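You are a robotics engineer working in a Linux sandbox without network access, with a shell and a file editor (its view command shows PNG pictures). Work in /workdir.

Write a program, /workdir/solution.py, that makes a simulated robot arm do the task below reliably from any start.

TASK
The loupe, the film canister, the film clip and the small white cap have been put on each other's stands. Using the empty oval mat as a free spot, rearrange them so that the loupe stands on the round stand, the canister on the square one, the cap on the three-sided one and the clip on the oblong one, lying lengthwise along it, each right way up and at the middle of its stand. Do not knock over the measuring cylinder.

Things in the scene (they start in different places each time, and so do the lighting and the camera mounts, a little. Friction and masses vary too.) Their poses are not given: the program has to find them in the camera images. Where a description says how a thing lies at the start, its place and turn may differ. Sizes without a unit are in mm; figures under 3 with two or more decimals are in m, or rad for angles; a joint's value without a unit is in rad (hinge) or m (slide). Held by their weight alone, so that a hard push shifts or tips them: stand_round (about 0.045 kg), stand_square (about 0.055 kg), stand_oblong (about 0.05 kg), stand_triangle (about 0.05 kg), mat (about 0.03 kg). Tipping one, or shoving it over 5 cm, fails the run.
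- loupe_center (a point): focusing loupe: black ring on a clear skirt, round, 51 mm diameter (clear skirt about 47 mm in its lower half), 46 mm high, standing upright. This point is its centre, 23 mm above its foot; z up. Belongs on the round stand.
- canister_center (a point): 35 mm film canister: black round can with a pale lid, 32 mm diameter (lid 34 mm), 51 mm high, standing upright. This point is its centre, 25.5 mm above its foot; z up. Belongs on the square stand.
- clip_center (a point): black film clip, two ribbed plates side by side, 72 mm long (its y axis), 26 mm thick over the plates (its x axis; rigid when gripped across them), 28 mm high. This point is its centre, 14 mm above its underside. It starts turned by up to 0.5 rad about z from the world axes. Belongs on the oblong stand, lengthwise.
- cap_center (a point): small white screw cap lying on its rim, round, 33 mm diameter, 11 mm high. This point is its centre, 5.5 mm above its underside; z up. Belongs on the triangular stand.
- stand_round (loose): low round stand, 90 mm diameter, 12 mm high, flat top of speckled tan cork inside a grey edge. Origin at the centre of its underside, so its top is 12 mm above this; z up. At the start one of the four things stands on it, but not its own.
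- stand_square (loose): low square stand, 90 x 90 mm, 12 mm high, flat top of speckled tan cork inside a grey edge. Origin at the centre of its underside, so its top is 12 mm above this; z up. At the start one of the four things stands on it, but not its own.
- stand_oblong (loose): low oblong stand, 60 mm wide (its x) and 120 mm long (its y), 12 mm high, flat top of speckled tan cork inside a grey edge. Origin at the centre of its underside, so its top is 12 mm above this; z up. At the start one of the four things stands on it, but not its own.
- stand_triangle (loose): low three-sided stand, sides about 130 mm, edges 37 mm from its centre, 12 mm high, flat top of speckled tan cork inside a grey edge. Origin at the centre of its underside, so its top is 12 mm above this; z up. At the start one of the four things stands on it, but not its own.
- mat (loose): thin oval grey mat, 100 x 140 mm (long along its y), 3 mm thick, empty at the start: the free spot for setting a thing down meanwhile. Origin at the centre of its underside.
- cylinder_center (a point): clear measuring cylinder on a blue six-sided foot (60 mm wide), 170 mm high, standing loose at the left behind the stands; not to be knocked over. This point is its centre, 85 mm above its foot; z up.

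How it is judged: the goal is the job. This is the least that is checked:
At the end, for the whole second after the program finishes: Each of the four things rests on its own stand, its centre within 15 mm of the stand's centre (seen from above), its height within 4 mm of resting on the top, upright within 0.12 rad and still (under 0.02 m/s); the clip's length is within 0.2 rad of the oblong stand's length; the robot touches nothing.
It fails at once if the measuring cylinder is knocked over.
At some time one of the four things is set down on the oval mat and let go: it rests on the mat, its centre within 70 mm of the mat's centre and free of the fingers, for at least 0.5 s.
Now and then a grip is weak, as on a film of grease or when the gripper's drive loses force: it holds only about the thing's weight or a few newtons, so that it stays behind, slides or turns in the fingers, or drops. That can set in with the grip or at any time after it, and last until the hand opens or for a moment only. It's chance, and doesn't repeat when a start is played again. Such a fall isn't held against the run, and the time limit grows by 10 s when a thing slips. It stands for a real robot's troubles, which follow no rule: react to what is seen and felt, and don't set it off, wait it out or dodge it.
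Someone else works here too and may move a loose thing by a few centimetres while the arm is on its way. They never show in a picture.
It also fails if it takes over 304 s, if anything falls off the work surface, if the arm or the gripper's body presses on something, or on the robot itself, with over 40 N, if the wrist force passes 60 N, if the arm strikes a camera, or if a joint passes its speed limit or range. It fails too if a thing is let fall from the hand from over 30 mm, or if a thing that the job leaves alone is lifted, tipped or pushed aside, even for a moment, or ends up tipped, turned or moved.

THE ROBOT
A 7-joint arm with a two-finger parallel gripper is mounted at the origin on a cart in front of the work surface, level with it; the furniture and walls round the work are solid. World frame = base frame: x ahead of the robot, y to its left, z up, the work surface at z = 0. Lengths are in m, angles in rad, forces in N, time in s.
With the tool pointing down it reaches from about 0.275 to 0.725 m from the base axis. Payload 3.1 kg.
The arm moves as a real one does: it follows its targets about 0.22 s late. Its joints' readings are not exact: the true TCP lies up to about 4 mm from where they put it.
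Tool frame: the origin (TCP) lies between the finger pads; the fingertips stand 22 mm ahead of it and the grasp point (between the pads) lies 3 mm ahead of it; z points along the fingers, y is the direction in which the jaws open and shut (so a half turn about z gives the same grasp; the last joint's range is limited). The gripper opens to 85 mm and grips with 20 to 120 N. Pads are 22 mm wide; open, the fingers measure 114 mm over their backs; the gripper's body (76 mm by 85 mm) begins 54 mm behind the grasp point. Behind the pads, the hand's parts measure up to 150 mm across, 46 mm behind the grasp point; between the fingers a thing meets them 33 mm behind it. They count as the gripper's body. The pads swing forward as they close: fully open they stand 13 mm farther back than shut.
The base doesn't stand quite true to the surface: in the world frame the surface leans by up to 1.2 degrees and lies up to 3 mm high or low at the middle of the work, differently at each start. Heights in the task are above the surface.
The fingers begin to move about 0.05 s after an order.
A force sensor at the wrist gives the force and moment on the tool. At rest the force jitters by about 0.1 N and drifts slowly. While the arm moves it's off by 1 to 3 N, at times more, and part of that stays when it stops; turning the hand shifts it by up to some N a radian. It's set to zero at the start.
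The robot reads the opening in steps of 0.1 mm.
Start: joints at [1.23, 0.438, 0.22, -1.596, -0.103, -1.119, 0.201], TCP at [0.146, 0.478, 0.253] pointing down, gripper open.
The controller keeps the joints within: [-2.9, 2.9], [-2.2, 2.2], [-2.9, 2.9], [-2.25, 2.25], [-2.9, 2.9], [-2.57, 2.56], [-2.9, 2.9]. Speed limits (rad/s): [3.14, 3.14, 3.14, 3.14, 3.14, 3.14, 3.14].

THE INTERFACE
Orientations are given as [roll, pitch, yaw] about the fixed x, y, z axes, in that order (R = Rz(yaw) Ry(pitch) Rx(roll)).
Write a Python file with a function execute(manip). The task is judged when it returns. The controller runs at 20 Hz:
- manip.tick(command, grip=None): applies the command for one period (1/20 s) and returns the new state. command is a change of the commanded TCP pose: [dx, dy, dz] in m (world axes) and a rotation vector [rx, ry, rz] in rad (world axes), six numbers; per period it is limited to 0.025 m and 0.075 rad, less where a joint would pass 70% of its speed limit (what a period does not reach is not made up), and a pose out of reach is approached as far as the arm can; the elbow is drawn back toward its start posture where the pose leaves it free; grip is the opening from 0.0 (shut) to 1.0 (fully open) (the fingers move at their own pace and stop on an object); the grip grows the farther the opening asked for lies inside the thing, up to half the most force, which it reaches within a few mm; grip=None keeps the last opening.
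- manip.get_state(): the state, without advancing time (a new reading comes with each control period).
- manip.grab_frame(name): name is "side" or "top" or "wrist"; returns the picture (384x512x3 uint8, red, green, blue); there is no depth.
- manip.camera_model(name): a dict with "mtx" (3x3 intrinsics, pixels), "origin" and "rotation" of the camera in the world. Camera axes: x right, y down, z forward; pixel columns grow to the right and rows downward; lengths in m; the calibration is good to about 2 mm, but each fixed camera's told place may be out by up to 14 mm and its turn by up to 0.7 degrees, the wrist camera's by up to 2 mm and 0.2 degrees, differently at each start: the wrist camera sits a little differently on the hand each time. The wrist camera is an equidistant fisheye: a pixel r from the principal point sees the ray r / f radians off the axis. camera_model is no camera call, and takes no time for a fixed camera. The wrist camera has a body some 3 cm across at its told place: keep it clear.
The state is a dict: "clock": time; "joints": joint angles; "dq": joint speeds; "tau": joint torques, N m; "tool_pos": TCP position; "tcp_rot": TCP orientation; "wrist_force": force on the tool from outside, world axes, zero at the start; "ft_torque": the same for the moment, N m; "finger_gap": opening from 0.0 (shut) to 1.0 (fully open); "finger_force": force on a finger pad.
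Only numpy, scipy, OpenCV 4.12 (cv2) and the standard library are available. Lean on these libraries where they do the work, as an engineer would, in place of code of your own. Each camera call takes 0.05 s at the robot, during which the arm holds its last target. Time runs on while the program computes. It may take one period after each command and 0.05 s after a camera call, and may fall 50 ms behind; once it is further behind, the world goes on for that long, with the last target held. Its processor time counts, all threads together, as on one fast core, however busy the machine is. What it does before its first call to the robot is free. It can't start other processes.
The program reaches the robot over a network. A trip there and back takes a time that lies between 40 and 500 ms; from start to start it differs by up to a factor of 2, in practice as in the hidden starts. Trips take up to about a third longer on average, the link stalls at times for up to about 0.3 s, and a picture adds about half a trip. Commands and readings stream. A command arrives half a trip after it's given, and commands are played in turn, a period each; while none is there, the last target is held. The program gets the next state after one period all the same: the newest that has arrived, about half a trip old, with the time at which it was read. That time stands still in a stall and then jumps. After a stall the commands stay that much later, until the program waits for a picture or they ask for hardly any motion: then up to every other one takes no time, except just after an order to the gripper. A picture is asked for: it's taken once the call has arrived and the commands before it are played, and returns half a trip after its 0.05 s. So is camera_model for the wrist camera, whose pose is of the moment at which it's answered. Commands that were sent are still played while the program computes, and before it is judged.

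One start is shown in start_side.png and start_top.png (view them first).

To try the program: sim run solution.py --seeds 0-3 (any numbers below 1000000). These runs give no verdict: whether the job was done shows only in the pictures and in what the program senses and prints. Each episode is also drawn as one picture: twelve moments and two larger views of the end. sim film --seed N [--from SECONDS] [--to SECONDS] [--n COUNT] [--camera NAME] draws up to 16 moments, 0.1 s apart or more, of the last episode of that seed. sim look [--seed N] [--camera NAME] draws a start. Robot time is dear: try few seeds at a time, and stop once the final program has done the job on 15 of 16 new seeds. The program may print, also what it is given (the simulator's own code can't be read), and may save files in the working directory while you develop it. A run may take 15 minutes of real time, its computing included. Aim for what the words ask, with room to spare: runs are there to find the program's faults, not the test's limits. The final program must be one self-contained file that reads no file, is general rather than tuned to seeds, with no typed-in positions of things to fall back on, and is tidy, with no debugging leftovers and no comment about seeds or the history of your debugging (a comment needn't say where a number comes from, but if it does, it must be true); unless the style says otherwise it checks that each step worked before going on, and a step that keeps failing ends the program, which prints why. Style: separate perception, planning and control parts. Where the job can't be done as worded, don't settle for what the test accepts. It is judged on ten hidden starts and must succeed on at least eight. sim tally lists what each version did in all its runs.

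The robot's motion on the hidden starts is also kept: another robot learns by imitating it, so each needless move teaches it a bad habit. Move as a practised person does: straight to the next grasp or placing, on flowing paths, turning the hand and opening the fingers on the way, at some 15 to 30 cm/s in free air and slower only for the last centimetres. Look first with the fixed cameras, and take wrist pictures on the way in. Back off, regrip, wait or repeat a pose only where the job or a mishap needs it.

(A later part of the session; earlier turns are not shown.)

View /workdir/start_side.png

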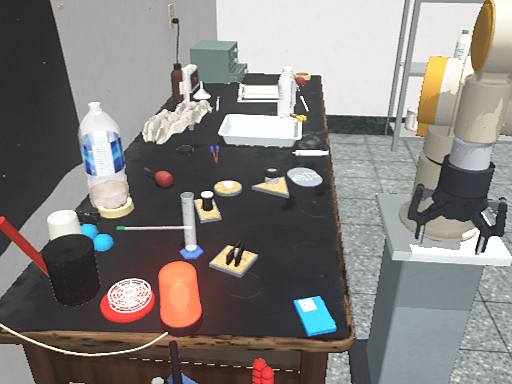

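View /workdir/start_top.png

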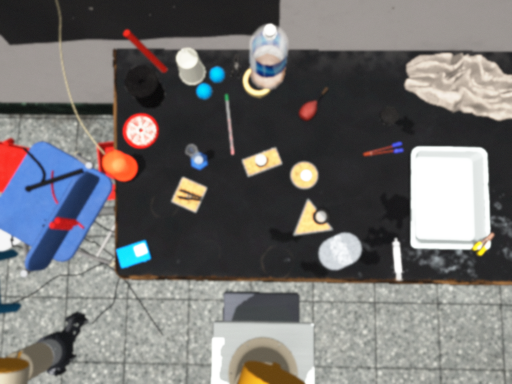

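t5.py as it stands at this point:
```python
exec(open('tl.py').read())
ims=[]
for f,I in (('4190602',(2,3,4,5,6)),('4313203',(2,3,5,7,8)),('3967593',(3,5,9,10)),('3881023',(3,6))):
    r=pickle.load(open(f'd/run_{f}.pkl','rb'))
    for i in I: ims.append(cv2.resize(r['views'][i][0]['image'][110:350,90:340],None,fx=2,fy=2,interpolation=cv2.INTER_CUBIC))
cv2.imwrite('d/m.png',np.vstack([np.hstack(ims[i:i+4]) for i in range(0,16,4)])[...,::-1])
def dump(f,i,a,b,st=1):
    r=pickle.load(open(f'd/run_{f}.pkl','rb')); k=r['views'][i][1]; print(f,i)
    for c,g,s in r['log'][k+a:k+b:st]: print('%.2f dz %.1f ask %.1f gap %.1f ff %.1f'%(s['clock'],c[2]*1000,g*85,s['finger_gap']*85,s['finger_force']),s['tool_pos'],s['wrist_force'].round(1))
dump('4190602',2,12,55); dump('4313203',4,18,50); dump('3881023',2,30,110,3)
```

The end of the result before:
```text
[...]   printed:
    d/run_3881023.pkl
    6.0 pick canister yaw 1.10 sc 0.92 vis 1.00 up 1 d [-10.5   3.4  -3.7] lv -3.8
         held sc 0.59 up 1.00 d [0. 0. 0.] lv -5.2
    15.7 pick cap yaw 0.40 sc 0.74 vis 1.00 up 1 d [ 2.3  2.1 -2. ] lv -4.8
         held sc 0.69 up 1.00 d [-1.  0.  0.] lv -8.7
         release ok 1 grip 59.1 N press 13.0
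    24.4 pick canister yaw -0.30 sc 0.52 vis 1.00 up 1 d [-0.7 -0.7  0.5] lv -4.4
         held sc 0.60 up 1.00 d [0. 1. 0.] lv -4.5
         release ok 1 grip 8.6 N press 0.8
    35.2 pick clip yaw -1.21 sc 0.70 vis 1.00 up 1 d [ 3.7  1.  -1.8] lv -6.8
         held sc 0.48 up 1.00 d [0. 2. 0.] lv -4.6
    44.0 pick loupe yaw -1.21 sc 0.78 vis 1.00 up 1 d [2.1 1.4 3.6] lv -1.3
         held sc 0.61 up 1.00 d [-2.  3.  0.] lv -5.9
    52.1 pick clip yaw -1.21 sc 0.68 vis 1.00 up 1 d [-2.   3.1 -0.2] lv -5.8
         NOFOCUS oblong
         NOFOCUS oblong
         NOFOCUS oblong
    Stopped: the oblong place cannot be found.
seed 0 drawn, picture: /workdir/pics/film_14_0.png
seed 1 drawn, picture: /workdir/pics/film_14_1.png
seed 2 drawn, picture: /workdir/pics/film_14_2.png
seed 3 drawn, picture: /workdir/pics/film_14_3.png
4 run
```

```bash
cd /workdir; cat >> tl.py <<'E'
exec(open('src/c_plan.py').read())
def load(f):
    r=pickle.load(open(f if '/' in f else f'd/run_{f}.pkl','rb')); out=[]
    for s in r['snap']:
        v=next(v for v in r['views'] if np.array_equal(v[0]['origin'],s['origin'])); d=dict(s['scene'])
        d['places']={p['name']:Place(**p) for p in d['places']}; d['things']={p['name']:Thing(**p) for p in d['things']}
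        out.append((View(**v[0]),Scene(**d),s['focus'],s['held'] and Thing(**s['held']),v))
    return r,out
def crop(v,objs,k=2,blk=False):
    im=ov(v,objs,k)
    if blk:
      for b in v.blockers: cv2.polylines(im,[cv2.convexHull(np.int32(v.project(b)*k))],True,(0,100,255))
    return im[110*k:350*k,90*k:340*k]
def sheet(ims,n=4,f='d/m.png'):
    ims=ims+[ims[0]*0]*(-len(ims)%n); cv2.imwrite(f,np.vstack([np.hstack(ims[i:i+n]) for i in range(0,len(ims),n)])[...,::-1])
E
cat > t7.py <<'E'
exec(open('tl.py').read())
ims=[]
for f,I in (('4313203',(1,2,8,13)),('3881023',(3,8,11,12)),('3967593',(1,11)),('4190602',(4,5))):
    r,S=load(f)
    for i in I:
        v,sc,fo,held,_=S[i]; tr=Tracker(sc); objs=[]
        if fo:
            w=replace(v,blockers=(*v.blockers,*pieces([held]))) if held else v
            ft=locate_place(w,sc.places[fo],.075); print(f,i,fo,'cov %.2f firm %.3f h %.4f e %.4f'%(ft.coverage,ft.firmness,ft.height,ft.height_error)); objs=[ft.place]
        tr.observe(v,fo,held)
        if held: m=tr.match_held(v,held,hand_rotation(_[2]).apply([0,1,0]))
        else: m=tr.match_thing(v,min(sc.things.values(),key=lambda t:flat_distance(t.pos,_[2])),.05)
        print('   ',m.score); ims.append(crop(v,objs+[m.thing],blk=True))
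    for j,(c,g,s) in enumerate(r['log']):
        if s['wrist_force'][2]>15 and s['wrist_force'][2]>=max(l[2]['wrist_force'][2] for l in r['log'][j-10:j+10]): print('F',f,s['clock'],g*85,s['finger_gap']*85,s['wrist_force'])
sheet(ims)
E
python3 t7.py
```

View /workdir/d/m.png

```text
4313203 1 mat cov 0.42 firm 0.157 h 0.0009 e 0.0015
    0.6039659980382682
    0.7183434034538314
4313203 8 round cov 0.50 firm 0.215 h 0.0103 e 0.0013
    0.22830773576449553
4313203 13 oblong cov 0.22 firm 0.094 h -0.0020 e 0.0041
    0.39891249304698667
F 4313203 6.2917 38.999999999999986 49.210421545667444 [-1.5829  1.3232 25.4857]
F 4313203 27.5583 62.99999999999999 28.187353629976577 [-4.2665 -1.4241 22.7431]
F 4313203 32.3583 21.0 31.59332552693208 [-2.6669 -1.1799 16.7904]
F 4313203 56.4833 10.999999999999998 20.905620608899294 [-3.0234  3.7171 26.9431]
F 4313203 134.85 85.0 62.012177985948476 [ 0.9427 -1.0658 15.6423]
3881023 3 triangle cov 0.53 firm 0.124 h 0.0033 e 0.0013
    0.6935446312289101
3881023 8 oblong cov 0.65 firm 0.292 h 0.0107 e 0.0008
    0.7789245688536576
3881023 11 oblong cov 0.15 firm 0.010 h 0.0100 e 0.0097
    0.5669822096559155
3881023 12 oblong cov 0.18 firm 0.000 h 0.0100 e 0.0110
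    0.5428618058746314
F 3881023 8.6833 21.0 31.59332552693208 [ 0.139  -4.4292 15.3556]
F 3881023 18.1167 21.0 28.89203747072599 [-7.3187  2.0777 45.1297]
F 3881023 26.8583 21.0 31.59332552693208 [-0.5088  2.0348 17.8291]
F 3881023 37.725 10.999999999999998 19.84859484777517 [-2.3329  6.6303 40.7823]
F 3881023 45.7667 38.999999999999986 49.210421545667444 [-0.821  2.877 29.772]
F 3881023 46.4667 38.999999999999986 48.505737704918026 [-2.1168  2.5684 21.5666]
F 3881023 53.9167 10.999999999999998 21.37540983606557 [ 0.432   3.3184 15.263 ]
3967593 1 mat cov 0.64 firm 0.172 h 0.0024 e 0.0007
    0.28541394722421476
3967593 11 mat cov 0.78 firm 0.295 h 0.0030 e 0.0006
    0.23798336704864193
F 3967593 27.3583 21.0 28.539695550351286 [ 0.5587  1.0147 16.0152]
F 3967593 45.3583 38.999999999999986 48.38829039812646 [ 0.9589  2.3934 26.5841]
4190602 4 mat cov 0.82 firm 0.196 h 0.0042 e 0.0006
    0.6642507818344832
4190602 5 square cov 0.62 firm 0.312 h 0.0124 e 0.0008
    0.6253149711498538
F 4190602 6.975 21.0 31.59332552693208 [-4.9347  1.4448 34.981 ]
F 4190602 29.325 62.99999999999999 31.475878220140512 [-4.7071  4.3913 30.2388]
F 4190602 33.3667 38.999999999999986 48.6231850117096 [-5.4205  3.3384 27.965 ]
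```

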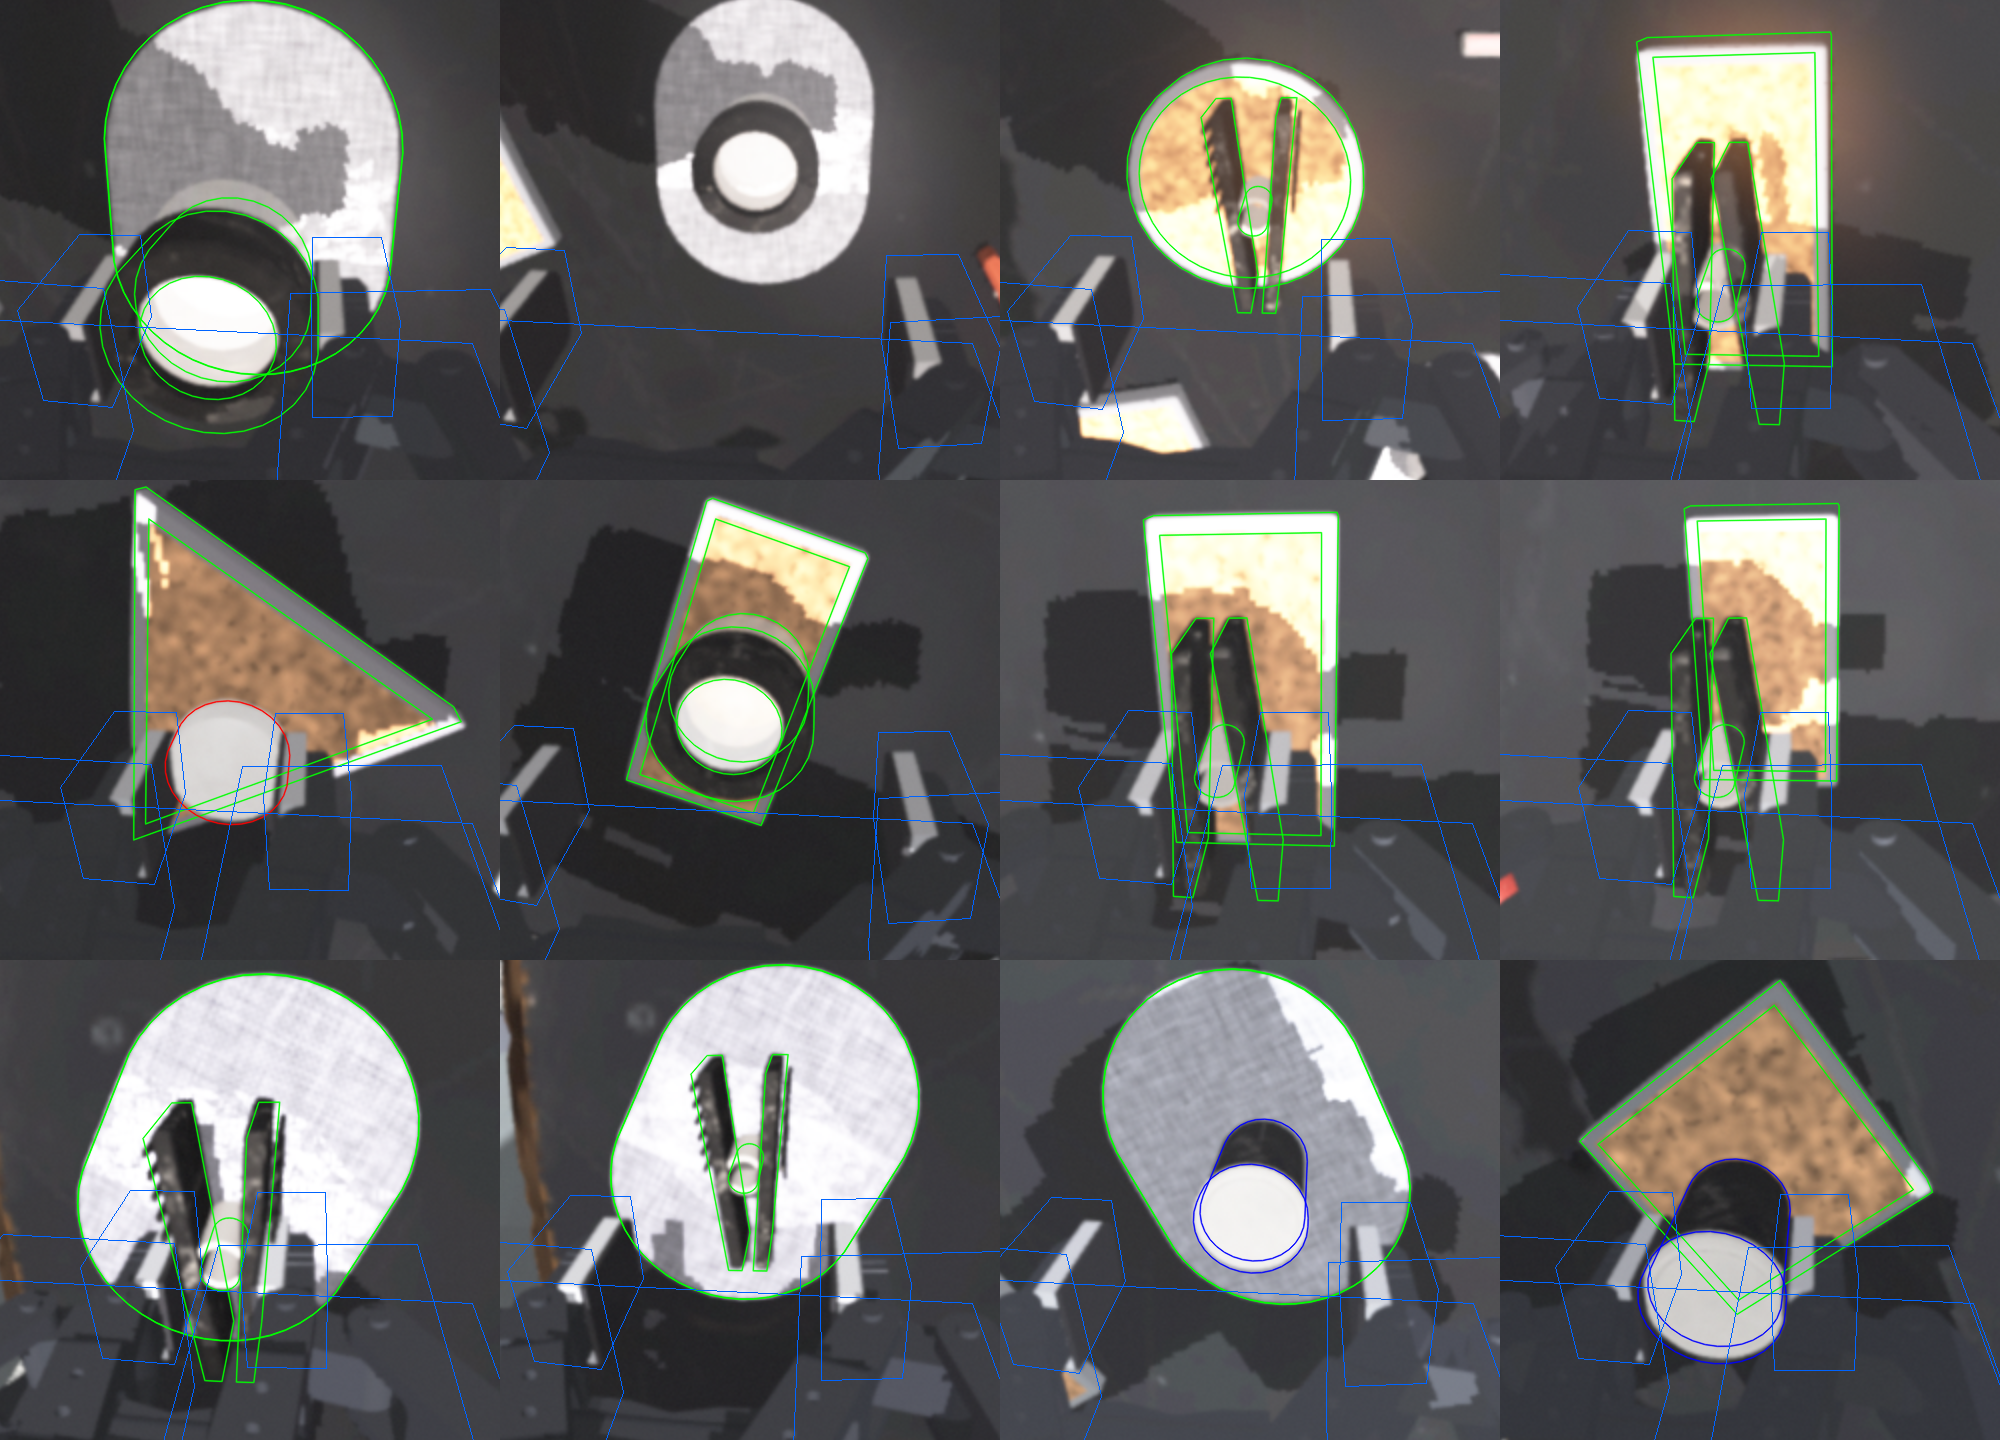

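```bash
cd /workdir; cat > t8.py <<'E'
exec(open('tl.py').read())
r,S=load('3881023'); print(S[11][0].image[122:146:2,200].tolist()); print(S[11][0].image[175,158:182:2].tolist())
r1,S1=load('4313203'); print(S1[13][0].image[126:150:2,210].tolist())
for a,b in((17.2,18.5),(36.9,38)):
  print()
  for c,g,s in r['log']:
    if a<s['clock']<b: print('%.2f dz %.1f ask %.1f gap %.1f ff %.1f'%(s['clock'],c[2]*1000,g*85,s['finger_gap']*85,s['finger_force']),s['tool_pos'],s['wrist_force'].round(1))
Q=np.array([l[2]['joints'] for l in (r['log']+r1['log'])[::10]]);P=np.array([l[2]['tool_pos'] for l in (r['log']+r1['log'])[::10]]);E=Rotation.from_euler('xyz',[l[2]['tcp_rot'] for l in (r['log']+r1['log'])[::10]]).as_matrix()
best=[]
for sg in itertools.product((1,-1),repeat=7):
    R=np.tile(np.eye(3),(len(Q),1,1));A=[]
    for j in range(7):
        R=R@Rotation.from_euler('zy'[j%2],Q[:,j]*sg[j]).as_matrix()
        if j in(0,1,3,5): A.append(R[:,:,2])
        if j in(0,2,4,5): A.append(R[:,:,1])
        if j in(2,3,4,5): A.append(R[:,:,0])
    A=np.stack(A,-1).reshape(-1,len(A)); x=np.linalg.lstsq(A,P.ravel(),rcond=None)[0]; best.append(((R.transpose(0,2,1)@E).std(0).max(),(A@x-P.ravel()).std(),sg,x))
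print(*sorted(best,key=lambda b:b[0])[:3],sep='\n'); print(Q.min(0),Q.max(0))
E
python3 t8.py
```

```text
[[84, 84, 87], [86, 86, 90], [140, 137, 143], [247, 244, 248], [255, 255, 255], [255, 255, 255], [255, 255, 255], [255, 253, 228], [255, 254, 225], [255, 254, 228], [255, 255, 236], [255, 255, 242]]
[[50, 49, 52], [51, 49, 50], [51, 49, 52], [65, 63, 67], [144, 141, 148], [163, 160, 165], [166, 161, 165], [193, 160, 140], [203, 154, 116], [204, 155, 116], [221, 169, 126], [223, 172, 127]]
[[131, 100, 85], [134, 103, 87], [141, 108, 94], [184, 160, 152], [240, 230, 229], [251, 247, 247], [252, 249, 249], [254, 250, 248], [255, 253, 228], [255, 252, 207], [255, 250, 197], [255, 252, 206]]

17.22 dz 0.0 ask 21.0 gap 63.0 ff 0.0 [0.3927 0.2576 0.0345] [ 0.3 -0.1 -0.1]
17.27 dz 0.0 ask 21.0 gap 63.0 ff 0.0 [0.3927 0.2576 0.0334] [ 0.3 -0.3 -0.8]
17.32 dz 0.0 ask 21.0 gap 60.6 ff 0.0 [0.3928 0.2576 0.0326] [ 0.5 -0.5 -0.5]
17.38 dz 0.0 ask 21.0 gap 53.6 ff 0.0 [0.3928 0.2576 0.0322] [ 0.3 -0.3 -0.3]
17.43 dz 0.0 ask 21.0 gap 46.2 ff 0.0 [0.3928 0.2576 0.0322] [-0.  -0.3  0.1]
17.48 dz 0.0 ask 21.0 gap 37.5 ff 0.0 [0.3927 0.2575 0.032 ] [ 0.1 -0.4 -0.1]
17.53 dz 0.0 ask 21.0 gap 30.2 ff 36.0 [0.3926 0.2575 0.0319] [-3.4  1.5 22.6]
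17.58 dz 0.3 ask 21.0 gap 28.9 ff 60.2 [0.3931 0.2577 0.0322] [-1.4  0.3 15.3]
17.62 dz 1.3 ask 21.0 gap 28.9 ff 60.3 [0.3931 0.2577 0.0321] [-2.8  1.1 17.7]
17.67 dz 2.9 ask 21.0 gap 28.9 ff 60.6 [0.3931 0.2577 0.0321] [-2.4  0.3 19.5]
17.72 dz 4.8 ask 21.0 gap 28.9 ff 60.8 [0.3931 0.2577 0.0321] [-3.5  1.4 21.7]
17.77 dz 5.8 ask 21.0 gap 28.9 ff 61.2 [0.3931 0.2577 0.0321] [-3.2  1.4 25. ]
17.78 dz 5.9 ask 21.0 gap 28.9 ff 61.3 [0.3931 0.2577 0.032 ] [-3.5  1.4 25.8]
17.82 dz 5.0 ask 21.0 gap 28.9 ff 61.7 [0.3931 0.2577 0.032 ] [-4.1  1.7 28. ]
17.88 dz 4.0 ask 21.0 gap 28.9 ff 62.0 [0.3931 0.2577 0.032 ] [-4.3  1.6 31.1]
17.93 dz 2.9 ask 21.0 gap 28.9 ff 62.4 [0.3931 0.2577 0.032 ] [-4.6  2.1 33.9]
18.02 dz 1.8 ask 21.0 gap 28.9 ff 63.0 [0.3931 0.2577 0.0319] [-6.   1.8 39.1]
18.07 dz 0.9 ask 21.0 gap 28.9 ff 63.4 [0.3932 0.2577 0.0319] [-6.7  1.7 42.8]
18.12 dz 0.3 ask 21.0 gap 28.9 ff 63.8 [0.3932 0.2577 0.0319] [-7.3  2.1 45.1]
18.18 dz 0.1 ask 21.0 gap 28.9 ff 63.4 [0.3932 0.2577 0.0319] [-6.6  1.8 42.2]
18.23 dz 0.0 ask 21.0 gap 28.9 ff 63.1 [0.3931 0.2577 0.0319] [-5.9  2.  39.4]
18.28 dz 0.0 ask 21.0 gap 28.9 ff 62.1 [0.3931 0.2577 0.032 ] [-4.1  1.6 31.8]
18.34 dz 0.0 ask 21.0 gap 28.9 ff 59.2 [0.3931 0.2577 0.0322] [0.6 0.5 8.8]
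18.39 dz 0.0 ask 21.0 gap 28.9 ff 59.1 [0.3924 0.2575 0.0327] [-0.  -0.5 -1.4]
18.44 dz 0.0 ask 21.0 gap 28.9 ff 59.1 [0.3919 0.2572 0.0352] [-0.3  0.7 -1. ]
18.47 dz 0.0 ask 21.0 gap 28.9 ff 59.1 [0.3918 0.2568 0.0372] [-0.4  0.4 -0.9]

36.94 dz 0.0 ask 11.0 gap 29.8 ff 0.0 [ 0.4494 -0.2742  0.0332] [ 0.4 -0.4 -0. ]
36.95 dz 0.0 ask 11.0 gap 28.7 ff 0.0 [ 0.4494 -0.2742  0.0331] [ 0.2 -0.3 -0.2]
36.95 dz 0.0 ask 11.0 gap 28.7 ff 0.0 [ 0.4494 -0.2742  0.0331] [ 0.2 -0.3 -0.2]
36.95 dz 0.0 ask 11.0 gap 28.7 ff 0.0 [ 0.4494 -0.2742  0.0331] [ 0.2 -0.3 -0.2]
37.16 dz 0.0 ask 11.0 gap 19.8 ff 59.9 [ 0.4497 -0.2744  0.0331] [-0.5  1.9 16.1]
37.21 dz 0.3 ask 11.0 gap 19.8 ff 60.2 [ 0.4497 -0.2744  0.0331] [-0.5  2.6 18.2]
37.26 dz 1.3 ask 11.0 gap 19.8 ff 60.4 [ 0.4497 -0.2744  0.0331] [-0.4  3.  20.5]
37.32 dz 2.9 ask 11.0 gap 19.8 ff 60.8 [ 0.4497 -0.2744  0.0331] [-0.7  3.9 24.4]
37.37 dz 4.4 ask 11.0 gap 19.8 ff 61.0 [ 0.4497 -0.2744  0.0331] [-1.   4.  27.2]
37.42 dz 4.9 ask 11.0 gap 19.8 ff 61.2 [ 0.4497 -0.2744  0.033 ] [-1.4  4.6 29.1]
37.47 dz 4.4 ask 11.0 gap 19.8 ff 61.4 [ 0.4497 -0.2744  0.033 ] [-1.1  4.8 30.9]
37.52 dz 3.5 ask 11.0 gap 19.8 ff 61.6 [ 0.4497 -0.2744  0.033 ] [-1.3  5.1 32.7]
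37.57 dz 2.6 ask 11.0 gap 19.8 ff 61.8 [ 0.4497 -0.2744  0.033 ] [-1.7  5.3 34.6]
37.62 dz 1.7 ask 11.0 gap 19.8 ff 62.0 [ 0.4497 -0.2744  0.033 ] [-1.6  5.8 36.8]
37.62 dz 1.0 ask 11.0 gap 19.8 ff 62.1 [ 0.4497 -0.2744  0.033 ] [-1.8  6.  37.1]
37.67 dz 0.4 ask 11.0 gap 19.8 ff 62.3 [ 0.4497 -0.2744  0.033 ] [-1.9  6.4 39.5]
37.73 dz 0.1 ask 11.0 gap 19.8 ff 62.5 [ 0.4497 -0.2744  0.033 ] [-2.3  6.6 40.8]
37.77 dz -0.0 ask 11.0 gap 19.8 ff 62.3 [ 0.4497 -0.2744  0.033 ] [-1.8  6.1 38.4]
37.87 dz -0.1 ask 11.0 gap 19.8 ff 62.2 [ 0.4497 -0.2744  0.033 ] [-1.2  5.6 36.6]
37.92 dz -0.3 ask 11.0 gap 19.8 ff 61.9 [ 0.4497 -0.2744  0.033 ] [-1.1  4.6 32.9]
37.97 dz -0.5 ask 11.0 gap 19.8 ff 60.8 [ 0.4497 -0.2744  0.0331] [-0.4  2.1 22.1]
(np.float64(4.045838928863632e-15), np.float64(1.8877163358177077e-15), (1, 1, 1, -1, 1, -1, 1), array([ 0.366 ,  0.1194,  0.4167, -0.0993,  0.    ,  0.3268,  0.    , -0.037 , -0.    ,  0.3383, -0.037 , -0.    ]))
(np.float64(0.22750107694399557), np.float64(0.05504896374358841), (1, -1, 1, 1, 1, 1, 1), array([-0.4268,  0.14  , -0.2286,  0.0029, -0.0838, -0.159 , -0.0788, -0.1021,  0.2008, -0.5359, -0.1021, -0.3727]))
(np.float64(0.3154027841393477), np.float64(0.018491127278398516), (1, 1, 1, -1, -1, -1, 1), array([ 0.1114,  0.1637,  0.4343, -0.2462, -0.0559,  0.3264,  0.0792,  0.0117, -0.1506,  0.1715,  0.0117,  0.0188]))
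[-1.3753  0.3779 -0.0521 -2.2469 -1.5806 -1.8268 -2.2444] [ 1.2305  1.3856  1.7528 -0.3793  1.287   0.333   1.9207]
```

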